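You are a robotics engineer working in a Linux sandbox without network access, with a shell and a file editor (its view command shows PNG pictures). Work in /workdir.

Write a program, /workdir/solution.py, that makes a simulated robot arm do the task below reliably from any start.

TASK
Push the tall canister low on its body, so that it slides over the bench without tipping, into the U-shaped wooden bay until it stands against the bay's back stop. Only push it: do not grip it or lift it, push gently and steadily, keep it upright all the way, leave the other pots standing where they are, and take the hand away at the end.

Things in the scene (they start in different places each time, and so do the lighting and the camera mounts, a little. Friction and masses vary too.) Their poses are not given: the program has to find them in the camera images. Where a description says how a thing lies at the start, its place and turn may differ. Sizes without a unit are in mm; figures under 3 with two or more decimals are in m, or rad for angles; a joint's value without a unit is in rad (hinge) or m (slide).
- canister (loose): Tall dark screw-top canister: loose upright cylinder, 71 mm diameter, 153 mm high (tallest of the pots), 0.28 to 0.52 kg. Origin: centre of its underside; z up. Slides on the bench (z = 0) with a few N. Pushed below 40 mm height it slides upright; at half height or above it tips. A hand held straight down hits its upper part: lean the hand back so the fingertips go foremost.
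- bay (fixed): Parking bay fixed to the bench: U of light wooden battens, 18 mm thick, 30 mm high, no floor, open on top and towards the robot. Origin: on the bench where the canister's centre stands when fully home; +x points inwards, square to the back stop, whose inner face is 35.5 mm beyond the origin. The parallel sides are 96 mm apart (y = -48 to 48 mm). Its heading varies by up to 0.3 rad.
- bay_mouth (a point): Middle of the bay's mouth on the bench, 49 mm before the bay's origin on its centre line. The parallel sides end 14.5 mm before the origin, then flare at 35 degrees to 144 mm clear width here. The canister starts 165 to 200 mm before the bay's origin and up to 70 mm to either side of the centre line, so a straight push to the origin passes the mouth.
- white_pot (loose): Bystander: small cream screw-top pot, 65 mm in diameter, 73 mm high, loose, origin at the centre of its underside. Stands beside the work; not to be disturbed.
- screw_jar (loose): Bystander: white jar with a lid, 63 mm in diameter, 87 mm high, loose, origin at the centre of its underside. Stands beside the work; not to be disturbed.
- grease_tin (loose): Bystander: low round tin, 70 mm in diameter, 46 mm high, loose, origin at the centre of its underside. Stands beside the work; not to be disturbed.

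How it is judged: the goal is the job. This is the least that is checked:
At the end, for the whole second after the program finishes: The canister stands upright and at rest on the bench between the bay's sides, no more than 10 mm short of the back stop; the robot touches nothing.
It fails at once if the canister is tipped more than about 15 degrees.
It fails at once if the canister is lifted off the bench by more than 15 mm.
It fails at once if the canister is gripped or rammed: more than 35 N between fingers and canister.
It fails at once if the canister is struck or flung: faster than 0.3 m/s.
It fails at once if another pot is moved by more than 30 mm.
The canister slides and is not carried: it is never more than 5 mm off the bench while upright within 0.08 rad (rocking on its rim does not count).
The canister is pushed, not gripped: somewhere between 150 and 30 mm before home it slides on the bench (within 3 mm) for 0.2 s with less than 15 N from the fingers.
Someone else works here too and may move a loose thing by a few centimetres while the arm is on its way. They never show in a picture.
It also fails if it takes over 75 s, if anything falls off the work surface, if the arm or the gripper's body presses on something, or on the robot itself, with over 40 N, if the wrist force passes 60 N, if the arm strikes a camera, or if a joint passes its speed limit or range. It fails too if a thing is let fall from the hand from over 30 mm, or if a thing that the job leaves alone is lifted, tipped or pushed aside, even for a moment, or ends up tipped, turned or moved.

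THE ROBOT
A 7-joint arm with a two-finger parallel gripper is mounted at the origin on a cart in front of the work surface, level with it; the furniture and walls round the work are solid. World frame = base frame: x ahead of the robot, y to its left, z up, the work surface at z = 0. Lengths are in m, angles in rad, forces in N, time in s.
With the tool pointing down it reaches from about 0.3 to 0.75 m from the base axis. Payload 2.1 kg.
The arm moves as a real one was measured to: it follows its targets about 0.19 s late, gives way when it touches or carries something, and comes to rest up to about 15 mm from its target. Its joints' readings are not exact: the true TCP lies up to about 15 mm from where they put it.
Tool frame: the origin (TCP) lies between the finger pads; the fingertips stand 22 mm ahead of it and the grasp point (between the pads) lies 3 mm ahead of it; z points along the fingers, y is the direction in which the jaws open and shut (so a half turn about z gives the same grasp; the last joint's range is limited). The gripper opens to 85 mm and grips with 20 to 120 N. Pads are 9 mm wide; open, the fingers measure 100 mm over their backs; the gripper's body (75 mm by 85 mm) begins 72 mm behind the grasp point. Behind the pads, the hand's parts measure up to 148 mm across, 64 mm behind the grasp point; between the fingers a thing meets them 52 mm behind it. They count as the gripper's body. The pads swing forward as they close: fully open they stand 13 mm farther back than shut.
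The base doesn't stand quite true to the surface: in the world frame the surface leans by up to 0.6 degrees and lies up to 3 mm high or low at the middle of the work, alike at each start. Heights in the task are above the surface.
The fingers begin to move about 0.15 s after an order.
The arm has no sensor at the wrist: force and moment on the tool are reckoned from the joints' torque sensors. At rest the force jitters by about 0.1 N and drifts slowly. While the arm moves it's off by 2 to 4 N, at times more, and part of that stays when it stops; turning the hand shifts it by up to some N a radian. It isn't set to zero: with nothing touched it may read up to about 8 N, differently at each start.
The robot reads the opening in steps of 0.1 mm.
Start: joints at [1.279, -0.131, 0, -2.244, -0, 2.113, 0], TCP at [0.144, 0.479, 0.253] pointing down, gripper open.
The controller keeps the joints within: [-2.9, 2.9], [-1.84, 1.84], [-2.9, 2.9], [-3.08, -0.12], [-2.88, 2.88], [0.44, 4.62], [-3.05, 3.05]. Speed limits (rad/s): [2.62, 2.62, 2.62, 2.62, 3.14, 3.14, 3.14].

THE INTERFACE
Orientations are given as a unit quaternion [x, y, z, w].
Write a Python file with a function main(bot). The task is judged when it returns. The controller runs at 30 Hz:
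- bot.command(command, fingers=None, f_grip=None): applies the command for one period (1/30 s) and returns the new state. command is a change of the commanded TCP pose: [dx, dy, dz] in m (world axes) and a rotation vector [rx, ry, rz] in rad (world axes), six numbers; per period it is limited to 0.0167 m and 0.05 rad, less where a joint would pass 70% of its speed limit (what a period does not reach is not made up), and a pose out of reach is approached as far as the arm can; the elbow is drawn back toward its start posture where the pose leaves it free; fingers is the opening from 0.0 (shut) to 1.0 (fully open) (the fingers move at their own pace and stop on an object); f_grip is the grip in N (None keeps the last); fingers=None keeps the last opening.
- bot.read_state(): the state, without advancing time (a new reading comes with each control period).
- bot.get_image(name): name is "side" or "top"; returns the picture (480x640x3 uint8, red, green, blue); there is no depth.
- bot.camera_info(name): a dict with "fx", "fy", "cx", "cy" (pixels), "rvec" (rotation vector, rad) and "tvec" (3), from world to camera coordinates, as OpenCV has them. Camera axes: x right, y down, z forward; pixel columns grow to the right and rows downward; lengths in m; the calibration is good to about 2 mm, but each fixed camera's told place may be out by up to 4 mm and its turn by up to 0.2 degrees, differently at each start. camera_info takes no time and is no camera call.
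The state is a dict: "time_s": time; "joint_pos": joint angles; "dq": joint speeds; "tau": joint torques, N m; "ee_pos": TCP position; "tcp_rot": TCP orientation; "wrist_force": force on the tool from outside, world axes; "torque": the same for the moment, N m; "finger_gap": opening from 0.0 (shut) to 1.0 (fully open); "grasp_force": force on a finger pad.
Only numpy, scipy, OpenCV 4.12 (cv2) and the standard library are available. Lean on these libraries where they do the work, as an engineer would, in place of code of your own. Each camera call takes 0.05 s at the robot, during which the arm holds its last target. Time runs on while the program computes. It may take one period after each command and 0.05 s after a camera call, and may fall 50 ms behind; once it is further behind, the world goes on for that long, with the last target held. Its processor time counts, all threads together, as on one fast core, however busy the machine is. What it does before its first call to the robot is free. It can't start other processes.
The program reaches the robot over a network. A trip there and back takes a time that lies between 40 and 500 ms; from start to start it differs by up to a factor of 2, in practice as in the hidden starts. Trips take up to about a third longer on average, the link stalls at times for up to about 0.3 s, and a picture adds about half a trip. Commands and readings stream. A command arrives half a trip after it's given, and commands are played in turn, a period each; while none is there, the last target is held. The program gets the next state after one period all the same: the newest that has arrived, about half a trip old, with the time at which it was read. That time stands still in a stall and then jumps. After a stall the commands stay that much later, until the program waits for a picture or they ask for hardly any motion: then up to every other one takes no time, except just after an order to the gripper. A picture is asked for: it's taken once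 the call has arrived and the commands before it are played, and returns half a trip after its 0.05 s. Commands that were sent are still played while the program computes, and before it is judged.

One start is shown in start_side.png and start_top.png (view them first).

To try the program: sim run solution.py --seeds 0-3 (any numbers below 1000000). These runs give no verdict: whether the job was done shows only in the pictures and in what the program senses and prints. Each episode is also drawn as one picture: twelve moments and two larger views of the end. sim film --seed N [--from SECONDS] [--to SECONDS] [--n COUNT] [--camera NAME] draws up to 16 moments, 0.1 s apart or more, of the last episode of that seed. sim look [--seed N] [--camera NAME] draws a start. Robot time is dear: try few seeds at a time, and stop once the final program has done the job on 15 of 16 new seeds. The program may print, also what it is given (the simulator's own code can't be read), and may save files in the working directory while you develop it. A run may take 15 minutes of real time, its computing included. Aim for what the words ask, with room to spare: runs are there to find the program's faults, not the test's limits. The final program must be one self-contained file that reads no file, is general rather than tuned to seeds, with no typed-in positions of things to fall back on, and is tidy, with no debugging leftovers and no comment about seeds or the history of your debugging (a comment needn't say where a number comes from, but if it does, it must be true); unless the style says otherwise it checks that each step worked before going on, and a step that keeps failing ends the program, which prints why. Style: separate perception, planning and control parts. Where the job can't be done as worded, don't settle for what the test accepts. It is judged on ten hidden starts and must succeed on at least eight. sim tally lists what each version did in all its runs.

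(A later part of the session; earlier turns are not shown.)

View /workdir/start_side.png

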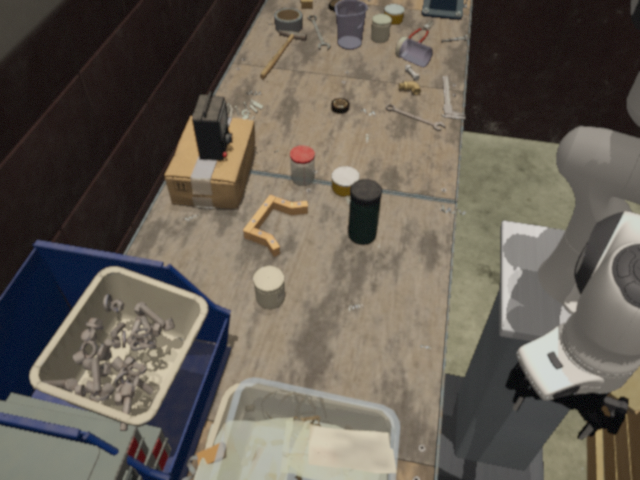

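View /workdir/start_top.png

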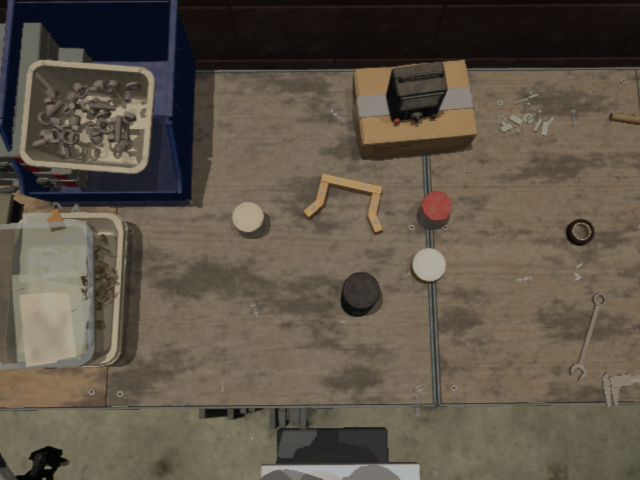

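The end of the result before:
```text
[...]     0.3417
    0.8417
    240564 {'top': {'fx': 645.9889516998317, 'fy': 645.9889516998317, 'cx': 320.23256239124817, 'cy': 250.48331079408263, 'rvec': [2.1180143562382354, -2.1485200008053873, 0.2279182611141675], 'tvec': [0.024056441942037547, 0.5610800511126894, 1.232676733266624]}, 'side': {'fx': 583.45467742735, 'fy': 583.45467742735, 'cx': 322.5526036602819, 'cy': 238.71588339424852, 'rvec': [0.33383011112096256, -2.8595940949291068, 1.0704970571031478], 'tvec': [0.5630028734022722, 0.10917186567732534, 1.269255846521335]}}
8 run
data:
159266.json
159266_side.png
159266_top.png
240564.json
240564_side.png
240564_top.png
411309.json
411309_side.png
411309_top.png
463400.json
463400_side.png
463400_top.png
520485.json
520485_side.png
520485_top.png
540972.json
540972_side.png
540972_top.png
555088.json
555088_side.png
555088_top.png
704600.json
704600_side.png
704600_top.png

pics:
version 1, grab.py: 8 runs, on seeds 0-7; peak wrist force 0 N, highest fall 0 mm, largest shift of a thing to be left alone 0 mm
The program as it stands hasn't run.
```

```bash
cd /workdir; cat > mont.py <<'E'
import cv2,glob,numpy as np
for cam,(x0,y0,x1,y1) in dict(top=(180,110,500,390),side=(170,100,450,345)).items():
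    ims=[cv2.resize(cv2.imread(f)[y0:y1,x0:x1],(480,420),interpolation=cv2.INTER_CUBIC) for f in sorted(glob.glob(f'data/*_{cam}.png'))]
    cv2.imwrite(f'm_{cam}.png',np.vstack([np.hstack(ims[:4]),np.hstack(ims[4:8])]))
E
python3 mont.py
```

View /workdir/m_top.png

View /workdir/m_side.png

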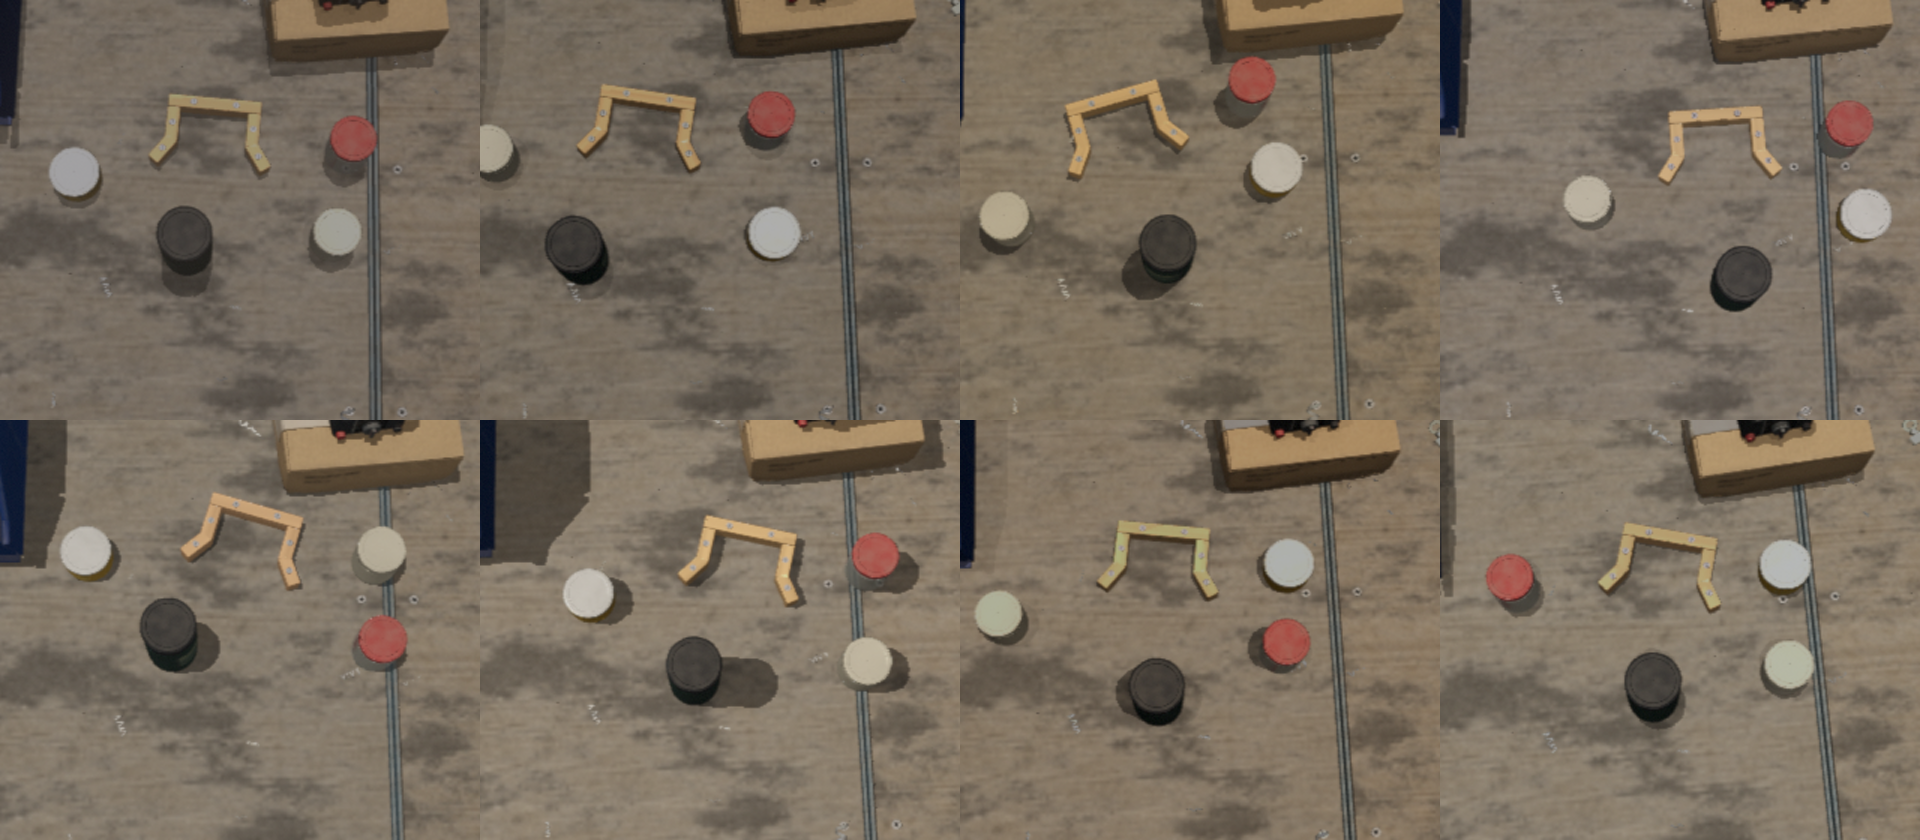

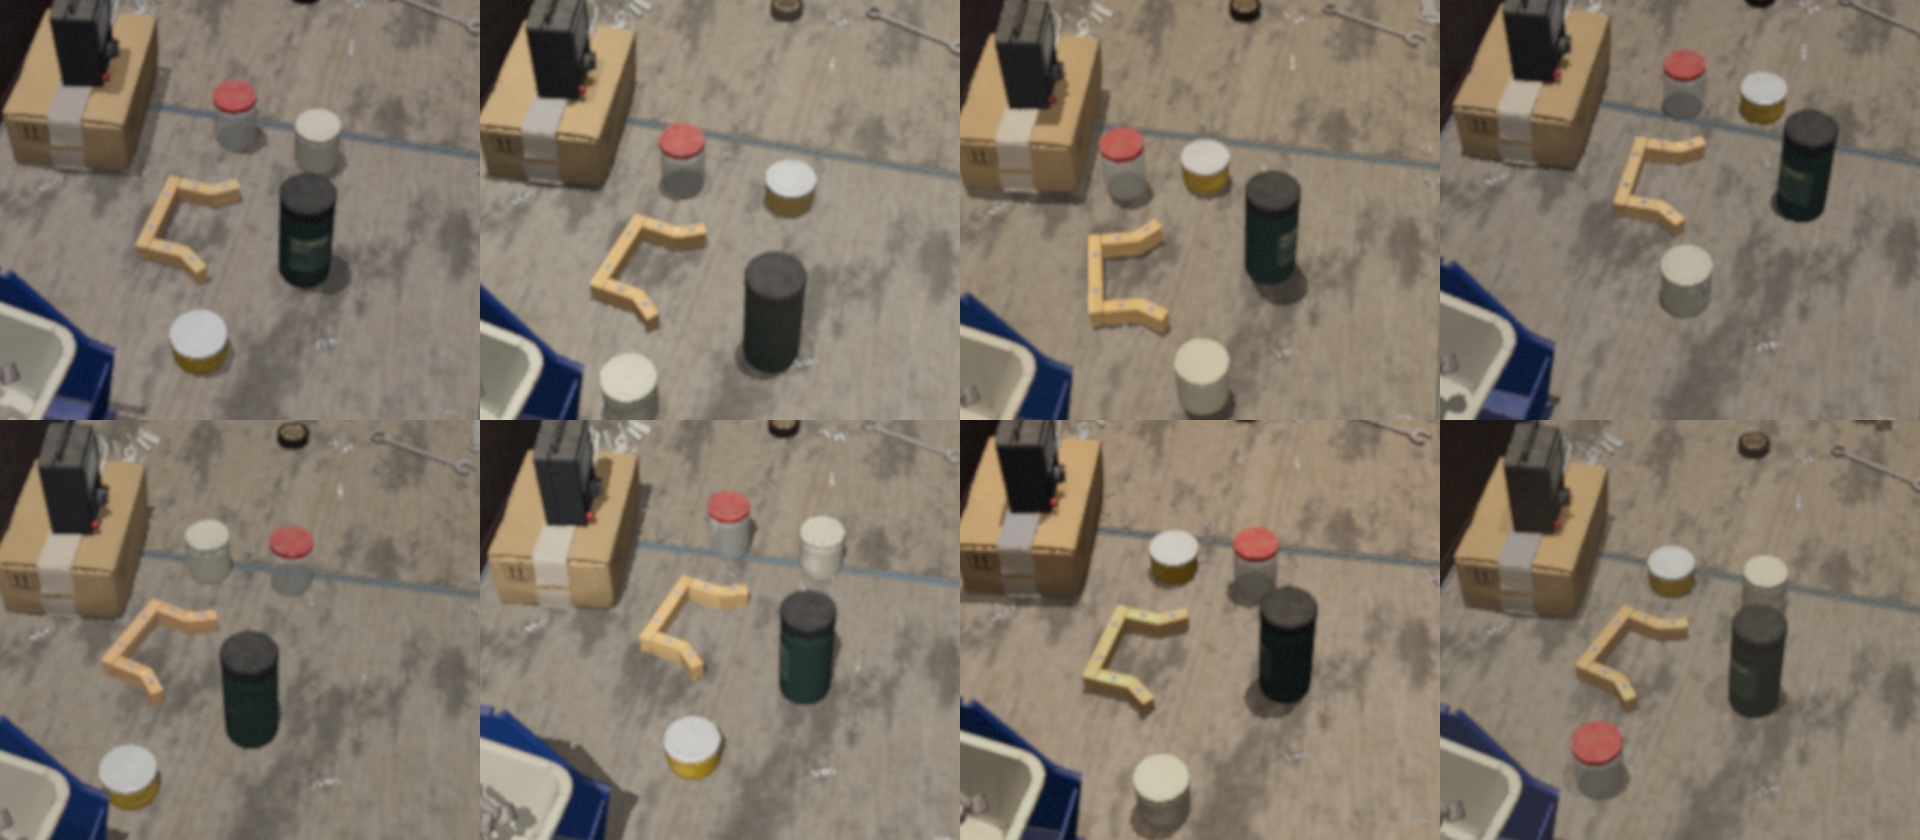

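```bash
cd /workdir; cat > geo.py <<'E'
import cv2,glob,json,numpy as np
out=[]
for f in sorted(glob.glob('data/*.json')):
    I=json.load(open(f)); row=[]
    for n,z in(('top',.03),('side',.03)):
        c=I[n];R=cv2.Rodrigues(np.array(c['rvec']))[0];t=np.array(c['tvec']);print(n,(-R.T@t).round(3),end=' ')
        K=np.array([[c['fx'],0,c['cx']],[0,c['fy'],c['cy']],[0,0,1]])
        H=K@np.c_[R[:,0],R[:,1],R[:,2]*z+t]@np.array([[0,-.001,.85],[-.001,0,.35],[0,0,1]])
        im=cv2.warpPerspective(cv2.imread(f[:-5]+f'_{n}.png'),H,(700,700),flags=cv2.WARP_INVERSE_MAP|cv2.INTER_CUBIC)
        for k in range(50,700,100):
            cv2.line(im,(k,0),(k,700),(255,255,0),1);cv2.line(im,(0,k),(700,k),(255,255,0),1)
        row.append(im)
    print(); out.append(np.hstack(row))
cv2.imwrite('o.png',np.vstack(out[:2]))
E
python3 geo.py
```

View /workdir/o.png

```text
top [0.303 0.019 1.345] side [0.39  0.874 1.053] 
top [0.321 0.049 1.315] side [0.389 0.86  1.024] 
top [0.319 0.039 1.319] side [0.404 0.886 1.054] 
top [0.319 0.032 1.341] side [0.386 0.876 1.045] 
top [0.316 0.05  1.322] side [0.387 0.881 1.031] 
top [0.303 0.032 1.346] side [0.409 0.879 1.049] 
top [0.294 0.038 1.346] side [0.416 0.876 1.039] 
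top [0.321 0.037 1.316] side [0.393 0.888 1.054]
```

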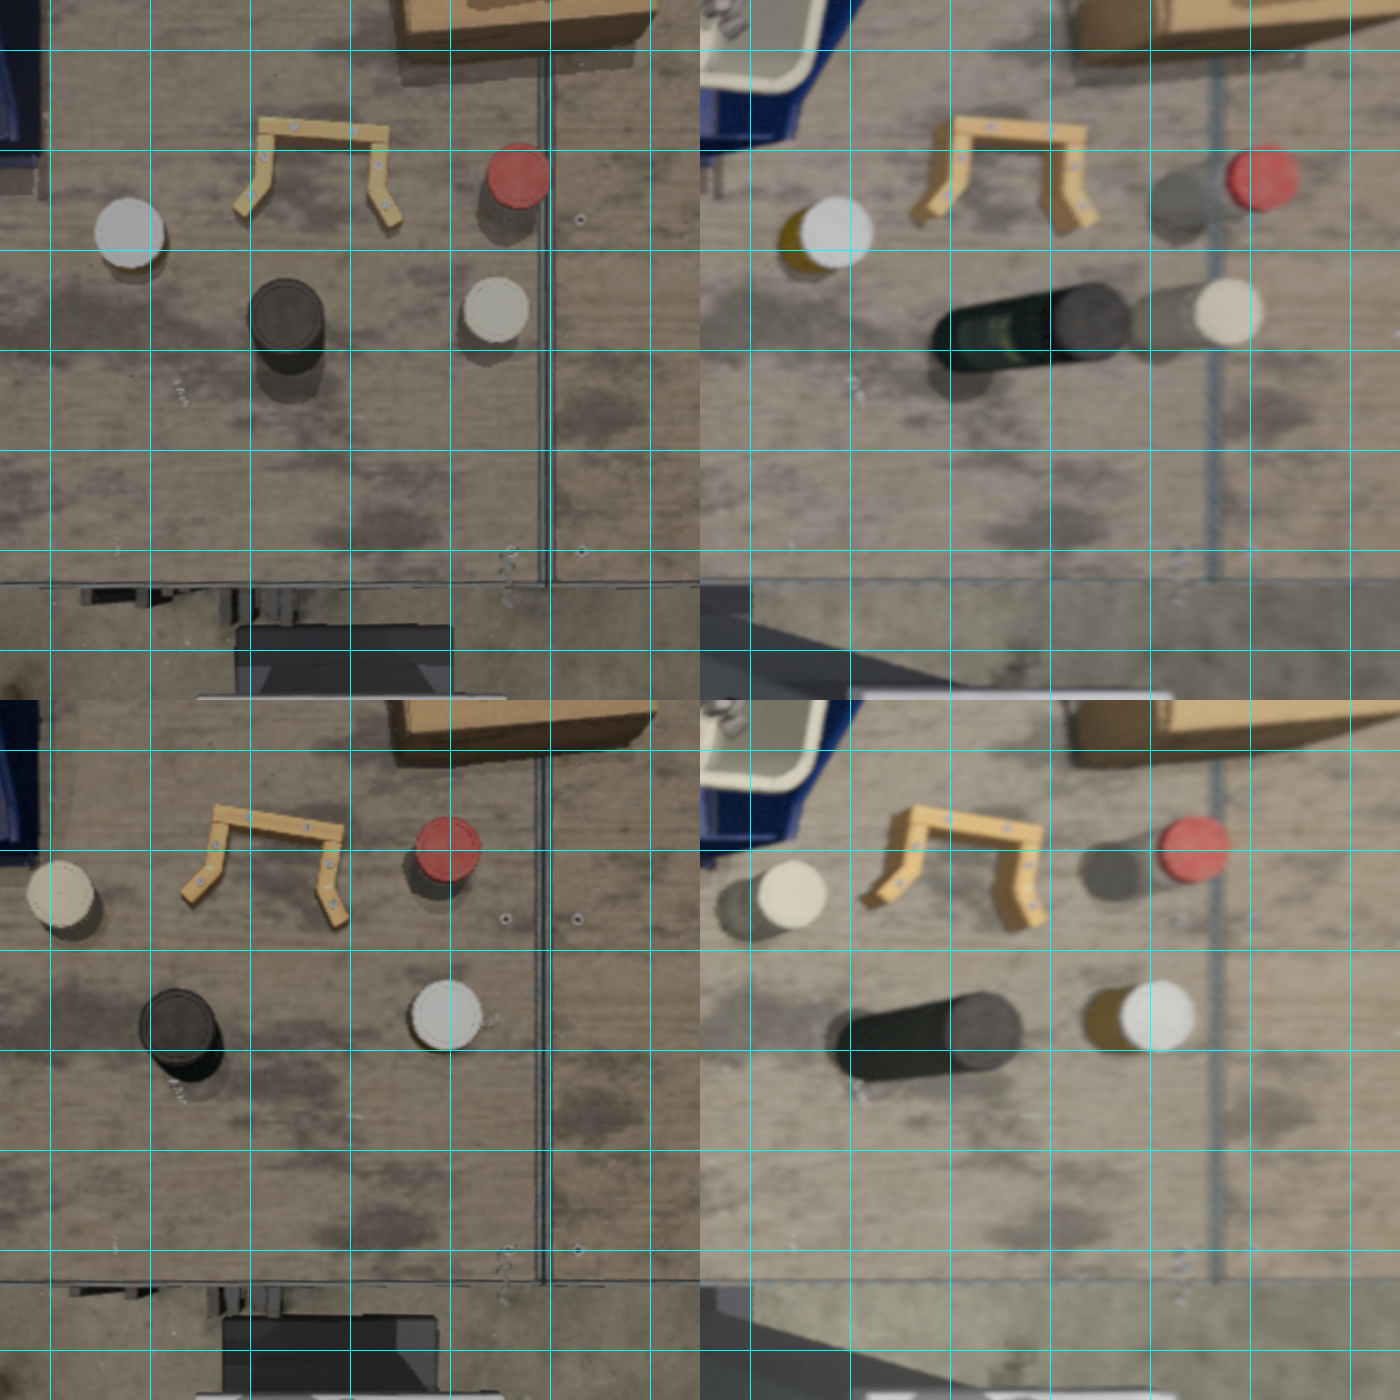

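```bash
cd /workdir; cat > kin.py <<'E'
import numpy as np
from scipy.spatial.transform import Rotation as Ro
from scipy.optimize import least_squares
A=[0,0,0,.0825,-.0825,0,.088];D=[.333,0,.316,0,.384,0,0];AL=np.pi/2*np.array([0,-1,1,1,-1,1,1])
def fk(q,L=0):
    T=np.eye(4);P=[]
    for a,d,al,t in zip(A,D,AL,q):
        c,s,ca,sa=np.cos(t),np.sin(t),np.cos(al),np.sin(al)
        T=T@np.array([[c,-s,0,a],[s*ca,c*ca,-sa,-d*sa],[s*sa,c*sa,ca,d*ca],[0,0,0,1]]);P.append(T[:3,3].copy())
    return T[:3,3]+T[:3,2]*(.107+L),T[:3,:3],P
if __name__=='__main__':
    q=np.array([1.27898137,-.130436787,0,-2.24570249,0,2.1122705,0]);p,R,_=fk(q);print(p,Ro.from_matrix(R).as_quat());L=p[2]-.25203;print(L)
    for tilt in(30,36,45):
      for x,y,yaw in[(.36,0,0),(.39,0,0),(.42,0,0),(.45,0,0),(.42,.1,-.6),(.42,-.1,.6),(.42,.1,.3),(.68,0,.3)]:
        Rt=Ro.from_euler('z',yaw)*Ro.from_euler('y',-np.radians(tilt))*Ro.from_euler('x',np.pi)
        def r(v):
            p,R,_=fk(v,L+.019);return np.r_[p-[x,y,.02],(Rt.inv()*Ro.from_matrix(R)).as_rotvec(),1e-3*v[2]]
        s=least_squares(r,[0,.3,0,-2.6,0,3.4,0]);print(tilt,x,y,yaw,s.x.round(2),fk(s.x)[2][4].round(3),fk(s.x)[2][3].round(3))
E
python3 kin.py
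python3 -c "
import cv2
i=cv2.imread('start_side.png')[300:480,460:640];cv2.imwrite('o.png',cv2.resize(cv2.convertScaleAbs(i,alpha=1.8),None,fx=5,fy=5,interpolation=cv2.INTER_CUBIC))"
```

```text
[0.14372566 0.47846283 0.42145549] [ 0.80239891  0.59678618 -0.00120167  0.00089375]
0.16942549258103545
30 0.36 0 0 [ 0.    0.21 -0.   -3.17  0.    3.91  0.  ] [0.136 0.    0.232] [0.147 0.    0.624]
30 0.39 0 0 [ 0.    0.21 -0.   -3.09  0.    3.83  0.  ] [0.166 0.    0.232] [0.148 0.    0.624]
30 0.42 0 0 [ 0.    0.23 -0.   -3.01  0.    3.76  0.  ] [0.196 0.    0.232] [0.152 0.    0.622]
30 0.45 0 0 [ 0.    0.25  0.   -2.93  0.    3.7   0.  ] [0.226 0.    0.232] [0.158 0.    0.619]
30 0.42 0.1 -0.6 [ 0.77  0.4  -0.   -2.51  1.77  3.66 -0.46] [0.264 0.254 0.236] [0.143 0.138 0.592]
30 0.42 -0.1 0.6 [-0.77  0.4  -0.   -2.51 -1.77  3.66  0.46] [ 0.264 -0.254  0.236] [ 0.143 -0.138  0.592]
30 0.42 0.1 0.3 [ 0.17  0.24  0.   -2.98 -0.12  3.74 -0.02] [0.206 0.035 0.232] [0.152 0.026 0.621]
30 0.68 0 0.3 [-0.49  0.62  0.39 -2.17 -0.36  3.22 -0.15] [ 0.463 -0.053  0.232] [ 0.231 -0.087  0.547]
36 0.36 0 0 [ 0.    0.41  0.   -3.17  0.    4.2   0.  ] [0.115 0.    0.207] [0.201 0.    0.591]
36 0.39 0 0 [ 0.    0.37  0.   -3.1   0.    4.1   0.  ] [0.145 0.    0.207] [0.192 0.    0.597]
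36 0.42 0 0 [ 0.    0.36  0.   -3.03  0.    4.02  0.  ] [0.175 0.    0.207] [0.188 0.    0.6  ]
36 0.45 0 0 [ 0.    0.36 -0.   -2.95  0.    3.94  0.  ] [0.205 0.    0.207] [0.189 0.    0.6  ]
36 0.42 0.1 -0.6 [ 0.83  0.46 -0.   -2.57  1.6   3.76 -0.2 ] [0.229 0.252 0.208] [0.144 0.158 0.58 ]
36 0.42 -0.1 0.6 [-0.83  0.46  0.   -2.57 -1.6   3.76  0.2 ] [ 0.229 -0.252  0.208] [ 0.144 -0.158  0.58 ]
36 0.42 0.1 0.3 [ 0.17  0.36 -0.   -3.   -0.11  3.98 -0.04] [0.185 0.031 0.207] [0.185 0.031 0.6  ]
36 0.68 0 0.3 [-0.25  0.66 -0.   -2.03 -1.26  3.47  0.78] [ 0.484 -0.126  0.222] [ 0.251 -0.065  0.532]
45 0.36 0 0 [-0.    0.73 -0.   -3.11  0.    4.62 -0.  ] [ 0.089 -0.     0.167] [ 0.272 -0.     0.514]
45 0.39 0 0 [ 0.    0.65  0.   -3.06  0.    4.5   0.  ] [0.119 0.    0.167] [0.257 0.    0.534]
45 0.42 0 0 [ 0.    0.6  -0.   -3.    0.    4.39  0.  ] [0.149 0.    0.167] [0.247 0.    0.547]
45 0.45 0 0 [ 0.    0.57  0.   -2.94  0.    4.29  0.  ] [0.179 0.    0.167] [0.24  0.    0.555]
45 0.42 0.1 -0.6 [ 0.91  0.58  0.   -2.58  1.49  3.93  0.02] [0.195 0.251 0.167] [0.149 0.191 0.552]
45 0.42 -0.1 0.6 [-0.91  0.58 -0.   -2.58 -1.49  3.93 -0.02] [ 0.195 -0.251  0.167] [ 0.149 -0.191  0.552]
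45 0.42 0.1 0.3 [ 0.16  0.58  0.   -2.98 -0.11  4.35 -0.06] [0.159 0.025 0.167] [0.24  0.038 0.551]
45 0.68 0 0.3 [-0.22  0.7   0.   -2.2  -0.7   3.73  0.22] [ 0.428 -0.098  0.168] [ 0.26  -0.06   0.521]
```

```bash
cd /workdir; cat > head.py <<'E'
"""Push the tall canister into the wooden bay.

The hand leans back and its half-open fingertips form a notch that centres the
canister without closing on it. The push goes in a few slow legs; between them
the overhead camera shows where the canister really is, which also takes out
the error of the arm's own readings.
"""
from dataclasses import dataclass

import cv2
import numpy as np
from scipy.ndimage import map_coordinates
from scipy.optimize import minimize
from scipy.spatial.transform import Rotation, Slerp

cv2.setNumThreads(1)

CAN_RADIUS, CAN_HEIGHT = 0.0355, 0.153
BAY_HEIGHT = 0.030
POT_RADIUS = 0.035


class StepFailed(Exception):
    """A step of the job did not work; the message says why."""


def unit(angle):
    return np.array([np.cos(angle), np.sin(angle)])


def turn(angle):
    return np.column_stack([unit(angle), unit(angle + np.pi / 2)])


def bearing(vector):
    return np.arctan2(vector[1], vector[0])


E
cat > perc.py <<'E'
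# ---------------------------------------------------------------- perception

MAP_CORNER = np.array([0.30, -0.32])    # the part of the bench that is searched
MAP_STEP = 0.002
MAP_SHAPE = (290, 370)                  # rows along x, columns along y


@dataclass
class Bay:
    origin: np.ndarray
    heading: float

    def to_local(self, point):
        return (point - self.origin) @ turn(self.heading)

    def to_world(self, point):
        return self.origin + np.asarray(point) @ turn(self.heading).T


class View:
    """One picture with its calibration."""

    def __init__(self, image, info):
        self.image = image.astype(np.float32)
        self.rotation = cv2.Rodrigues(np.asarray(info["rvec"], float))[0]
        self.shift = np.asarray(info["tvec"], float).ravel()
        self.matrix = np.array([[info["fx"], 0, info["cx"]], [0, info["fy"], info["cy"]], [0, 0, 1]])
        self.position = -self.rotation.T @ self.shift

    def homography(self, height):
        r = self.rotation
        return self.matrix @ np.column_stack([r[:, 0], r[:, 1], r[:, 2] * height + self.shift])

    def plan(self, channel, height):
        """The channel redrawn to scale, as it would lie in a level plane at that height."""
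        cell = np.array([[0, MAP_STEP, MAP_CORNER[0]], [MAP_STEP, 0, MAP_CORNER[1]], [0, 0, 1]])
        return cv2.warpPerspective(channel, self.homography(height) @ cell, MAP_SHAPE[::-1],
                                   flags=cv2.WARP_INVERSE_MAP | cv2.INTER_LINEAR,
                                   borderMode=cv2.BORDER_REPLICATE)

    def sample(self, channel, points, height):
        pixels = cv2.perspectiveTransform(points.reshape(-1, 1, 2), self.homography(height))[:, 0]
        return map_coordinates(channel, pixels.T[::-1], order=1, mode="nearest")

    def log_grey(self):
        return np.log(self.image.mean(axis=2) + 10)


def best_match(plan, template):
    """Score and bench position of the best place for a centred template."""
    _, score, _, (col, row) = cv2.minMaxLoc(cv2.matchTemplate(plan, template, cv2.TM_CCOEFF_NORMED))
    return score, MAP_CORNER + (np.array([row, col]) + len(template) // 2) * MAP_STEP


def refine(cost, start, steps):
    simplex = np.vstack([start, start + np.diag(steps)])
    return minimize(cost, start, method="Nelder-Mead",
                    options={"initial_simplex": simplex, "xatol": 1e-4, "fatol": 1e-3}).x


def bay_outline():
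    """The outline of the battens' top faces in the bay's frame, anticlockwise."""
    half = np.array([[35.5, 48], [-14.5, 48], [-49, 72], [-38.7, 86.7], [-8.8, 66], [53.5, 66]])
    return np.vstack([half[::-1], half * [1, -1]]) / 1000


def find_bay(view):
    """Match the battens' outline to the bright, yellowish parts of the picture."""
    red, green, blue = cv2.split(view.image)
    wood = (red + green) / 2 - 0.7 * blue
    plan, outline, reach = view.plan(wood, BAY_HEIGHT), bay_outline(), 52
    matches = []
    for heading in np.arange(-0.6, 0.61, 0.06):
        template = np.zeros((2 * reach + 1,) * 2, np.float32)
        corners = (outline @ turn(heading).T / MAP_STEP + reach)[:, ::-1]
        cv2.fillPoly(template, [np.rint(corners * 16).astype(np.int32)], 1.0, shift=4)
        matches.append((*best_match(plan, template), heading))
    score, origin, heading = max(matches, key=lambda match: match[0])
    if score < 0.5:
        raise StepFailed(f"the bay is not to be seen (best match {score:.2f})")

    inside, outside = [], []
    for a, b in zip(outline, np.roll(outline, -1, axis=0)):
        edge = np.linspace(a, b, int(np.linalg.norm(b - a) / 0.003))[1:-1]
        inwards = 0.002 * unit(bearing(b - a) + np.pi / 2)
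        inside.append(edge + inwards)
        outside.append(edge - inwards)
    inside, outside = np.vstack(inside), np.vstack(outside)

    def cost(pose):
        bay = Bay(pose[:2], pose[2])
        return np.mean(view.sample(wood, bay.to_world(outside), BAY_HEIGHT)
                       - view.sample(wood, bay.to_world(inside), BAY_HEIGHT))

    pose = refine(cost, np.r_[origin, heading], [0.002, 0.002, 0.03])
    return Bay(pose[:2], pose[2])


E
cat > t1.py <<'E'
exec(open('head.py').read()+open('perc.py').read())
import glob,json,time
out=[]
for f in sorted(glob.glob('data/*.json')):
    I=json.load(open(f)); V={n:View(cv2.imread(f[:-5]+f'_{n}.png')[...,::-1],I[n]) for n in I}
    t=time.time();b=find_bay(V['top']);print(time.time()-t,b,find_bay(V['side']))
    v=V['top'];im=cv2.resize(v.image[...,::-1].astype(np.uint8),None,fx=4,fy=4,interpolation=cv2.INTER_CUBIC)
    p=cv2.perspectiveTransform(b.to_world(bay_outline())[:,None],v.homography(.03))[:,0]*4+1.5
    cv2.polylines(im,[p.round().astype(np.int32)],True,(255,0,0));c=p.mean(0).astype(int)
    out.append(im[c[1]-150:c[1]+550,c[0]-240:c[0]+240])
cv2.imwrite('o.png',np.vstack([np.hstack(out[:4]),np.hstack(out[4:8])]))
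E
python3 t1.py
```

View /workdir/o.png

```text
0.126143217086792 Bay(origin=array([0.6765319 , 0.02981778]), heading=np.float64(-0.07390493019593708)) Bay(origin=array([0.67623231, 0.03391541]), heading=np.float64(-0.07828185643159788))
0.16050243377685547 Bay(origin=array([0.68339467, 0.0795331 ]), heading=np.float64(-0.16387831885900128)) Bay(origin=array([0.68215225, 0.08125165]), heading=np.float64(-0.16762151181414803))
0.13965964317321777 Bay(origin=array([0.67429369, 0.09696343]), heading=np.float64(0.2695355259604837)) Bay(origin=array([0.67719174, 0.09132766]), heading=np.float64(0.26181699461251107))
0.13410472869873047 Bay(origin=array([ 0.66249296, -0.05555888]), heading=np.float64(0.050242507256830236)) Bay(origin=array([ 0.66259266, -0.05546195]), heading=np.float64(0.04801028757390813))
0.11754393577575684 Bay(origin=array([ 0.71760791, -0.00116577]), heading=np.float64(-0.2945382276573818)) Bay(origin=array([0.71050994, 0.00823638]), heading=np.float64(-0.2881159376321678))
0.11968111991882324 Bay(origin=array([ 0.67104713, -0.03948333]), heading=np.float64(-0.2477670717156493)) Bay(origin=array([ 0.67194322, -0.02952644]), heading=np.float64(-0.24496734797732522))
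0.13557028770446777 Bay(origin=array([0.68251549, 0.04594126]), heading=np.float64(-0.1317599881416177)) Bay(origin=array([0.68419373, 0.04782377]), heading=np.float64(-0.13092115593306744))
0.13149714469909668 Bay(origin=array([0.68209803, 0.00261078]), heading=np.float64(-0.2550589849422811)) Bay(origin=array([0.68713093, 0.00638453]), heading=np.float64(-0.2509117024416274))
```

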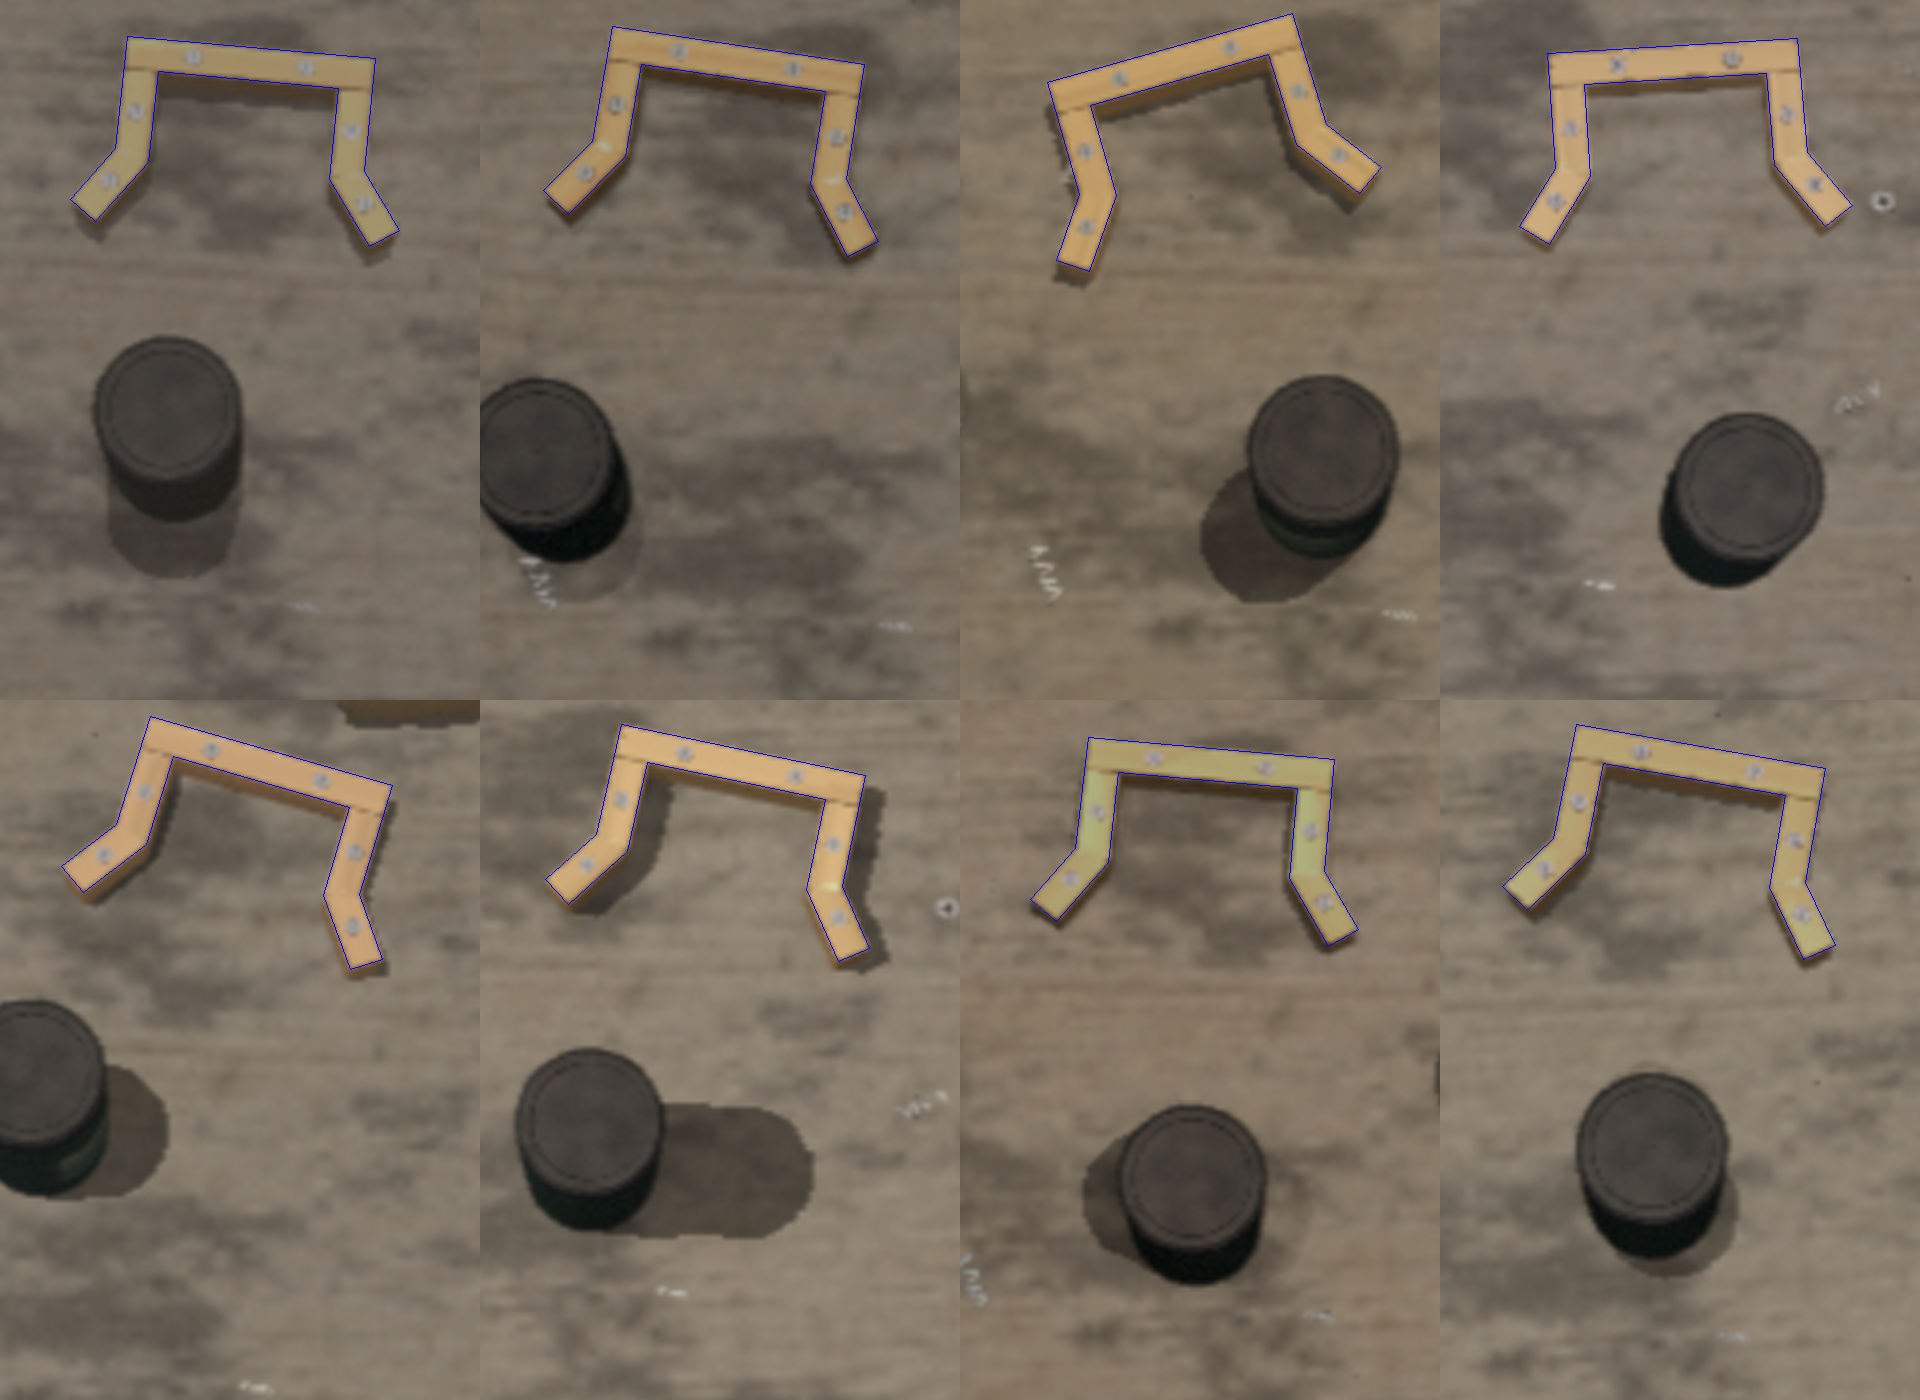

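```bash
cd /workdir; cat >> perc.py <<'E'
RIM_ANGLES = np.linspace(0, 2 * np.pi, 48, endpoint=False)


def rim_map(plan, radius):
    """For each cell, the share of a circle round it that runs along an edge."""
    along_x, along_y = (cv2.Sobel(plan, cv2.CV_32F, *order) / 8 for order in ((0, 1), (1, 0)))
    strength = along_x ** 2 + along_y ** 2 + 0.03 ** 2
    reach = int(radius / MAP_STEP) + 3
    x, y = np.mgrid[-reach:reach + 1, -reach:reach + 1].astype(np.float32)
    ring = np.exp(-0.5 * (np.hypot(x, y) - radius / MAP_STEP) ** 2)
    ring, doubled = ring / ring.sum(), 2 * np.arctan2(y, x)
    return (cv2.filter2D((along_x ** 2 - along_y ** 2) / strength, -1, ring * np.cos(doubled))
            + cv2.filter2D(2 * along_x * along_y / strength, -1, ring * np.sin(doubled)))


def peak(score):
    _, value, _, (col, row) = cv2.minMaxLoc(score)
    return value, MAP_CORNER + np.array([row, col]) * MAP_STEP


def distance_map(point):
    x, y = np.indices(MAP_SHAPE) * MAP_STEP + (MAP_CORNER - point)[:, None, None]
    return np.hypot(x, y)


def find_canister(view, near, within):
    """Where the canister stands, from the rim of its dark lid; None if it does not show."""
    grey = view.log_grey()
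    plan = view.plan(grey, CAN_HEIGHT)
    dark = cv2.blur(plan, (21, 21)) < np.median(plan) - 0.2
    score, centre = peak(rim_map(plan, CAN_RADIUS) * (dark & (distance_map(near) < within)))
    if score < 0.3:
        return None
    # The rim stands against the bench only on the side that faces away from the camera.
    rays = unit(bearing(centre - view.position[:2]) + np.linspace(-1.7, 1.7, 40)).T

    def cost(circle):
        inner, outer = (view.sample(grey, circle[:2] + rays * (CAN_RADIUS + step), CAN_HEIGHT)
                        for step in (-0.0015, 0.0015))
        return -np.mean(np.tanh((outer - inner) / 0.5))

    print('   rim',round(score,2))
    return refine(cost, centre, [0.001, 0.001])


def find_pots(view):
    """Where the bystanders stand, from their round white, cream or red lids."""
    red = np.log(view.image[..., 0] + 10)
    plan = view.plan(red, 0.07)
    bright = cv2.erode(plan, np.ones((15, 15), np.uint8)) > np.median(plan) + 0.1
    score = np.maximum(rim_map(plan, 0.032), rim_map(plan, 0.034)) * bright
    pots = []
    for _ in range(3):
        value, centre = peak(score)
        print('   pot',round(value,2))
        if value > 0.3:
            pots.append(centre)
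        score[distance_map(centre) < 0.06] = 0
    return pots


E
cat > t1.py <<'E'
exec(open('head.py').read()+open('perc.py').read())
import glob,json,time
out=[]
for f in sorted(glob.glob('data/*.json')):
    I=json.load(open(f)); V={n:View(cv2.imread(f[:-5]+f'_{n}.png')[...,::-1],I[n]) for n in I}
    v=V['top'];b=find_bay(v);bs=find_bay(V['side']);t=time.time();c=find_canister(v,b.to_world([-.18,0]),.2);t=time.time()-t
    cs=find_canister(V['side'],c,.03);P=find_pots(v)
    print(round(t,3),c.round(3),b.to_local(c).round(4),None if cs is None else bs.to_local(cs).round(4),[b.to_local(p).round(3) for p in P])
    im=cv2.resize(v.image[...,::-1].astype(np.uint8),None,fx=4,fy=4,interpolation=cv2.INTER_CUBIC)
    for q,r,h in[(c,CAN_RADIUS,CAN_HEIGHT)]+[(p,.035,.07) for p in P]:
        p=cv2.perspectiveTransform((q+r*unit(RIM_ANGLES).T)[:,None],v.homography(h))[:,0]*4+1.5
        for k in p.round().astype(int):cv2.circle(im,k,1,(0,255,0))
    out.append(im[600:1400,720:1950])
cv2.imwrite('o.png',cv2.resize(np.vstack([np.hstack(out[i:i+2]) for i in range(0,8,2)]),None,fx=.6,fy=.6,interpolation=cv2.INTER_AREA))
E
python3 t1.py
```

View /workdir/o.png

```text
   rim 0.75
   rim 0.73
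   pot 0.78
   pot 0.76
   pot 0.68
0.074 [0.512 0.061] [-0.1668  0.0184] [-0.167   0.0224] [array([-0.082,  0.179]), array([-0.13, -0.18]), array([-0.   , -0.194])]
   rim 0.78
   rim 0.78
   pot 0.83
   pot 0.8
   pot 0.65
0.067 [0.504 0.161] [-0.1907  0.0513] [-0.1913  0.0547] [array([-0.125, -0.195]), array([-0.07 ,  0.194]), array([ 0.035, -0.17 ])]
   rim 0.76
   rim 0.79
   pot 0.81
   pot 0.78
   pot 0.71
0.053 [0.494 0.036] [-0.1901 -0.0105] [-0.1887 -0.0065] [array([-0.083,  0.182]), array([-0.121, -0.181]), array([ 0.004, -0.187])]
   rim 0.78
   rim 0.77
   pot 0.79
   pot 0.79
   pot 0.65
0.055 [ 0.466 -0.074] [-0.1975 -0.0088] [-0.1981 -0.0047] [array([-0.073,  0.183]), array([-0.118, -0.187]), array([ 0.009, -0.177])]
   rim 0.77
   rim 0.79
   pot 0.8
   pot 0.77
   pot 0.65
0.056 [0.569 0.103] [-0.1726  0.0565] [-0.1725  0.0618] [array([-0.09 ,  0.202]), array([ 0.025, -0.179]), array([-0.092, -0.211])]
   rim 0.75
   rim 0.8
   pot 0.82
   pot 0.81
   pot 0.74
0.057 [0.504 0.035] [-0.1805  0.0307] [-0.1803  0.0363] [array([-0.114, -0.19 ]), array([-0.102,  0.196]), array([ 0.033, -0.174])]
   rim 0.73
   rim 0.67
   pot 0.78
   pot 0.77
   pot 0.64
0.056 [0.484 0.056] [-0.198  -0.0166] [-0.198  -0.0129] [array([ 0.001, -0.177]), array([-0.107,  0.21 ]), array([-0.11 , -0.182])]
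   rim 0.78
   rim 0.67
   pot 0.8
   pot 0.79
   pot 0.61
0.056 [0.505 0.03 ] [-0.1786 -0.0178] [-0.1795 -0.0131] [array([ 0.021, -0.16 ]), array([-0.113, -0.185]), array([-0.062,  0.198])]
```

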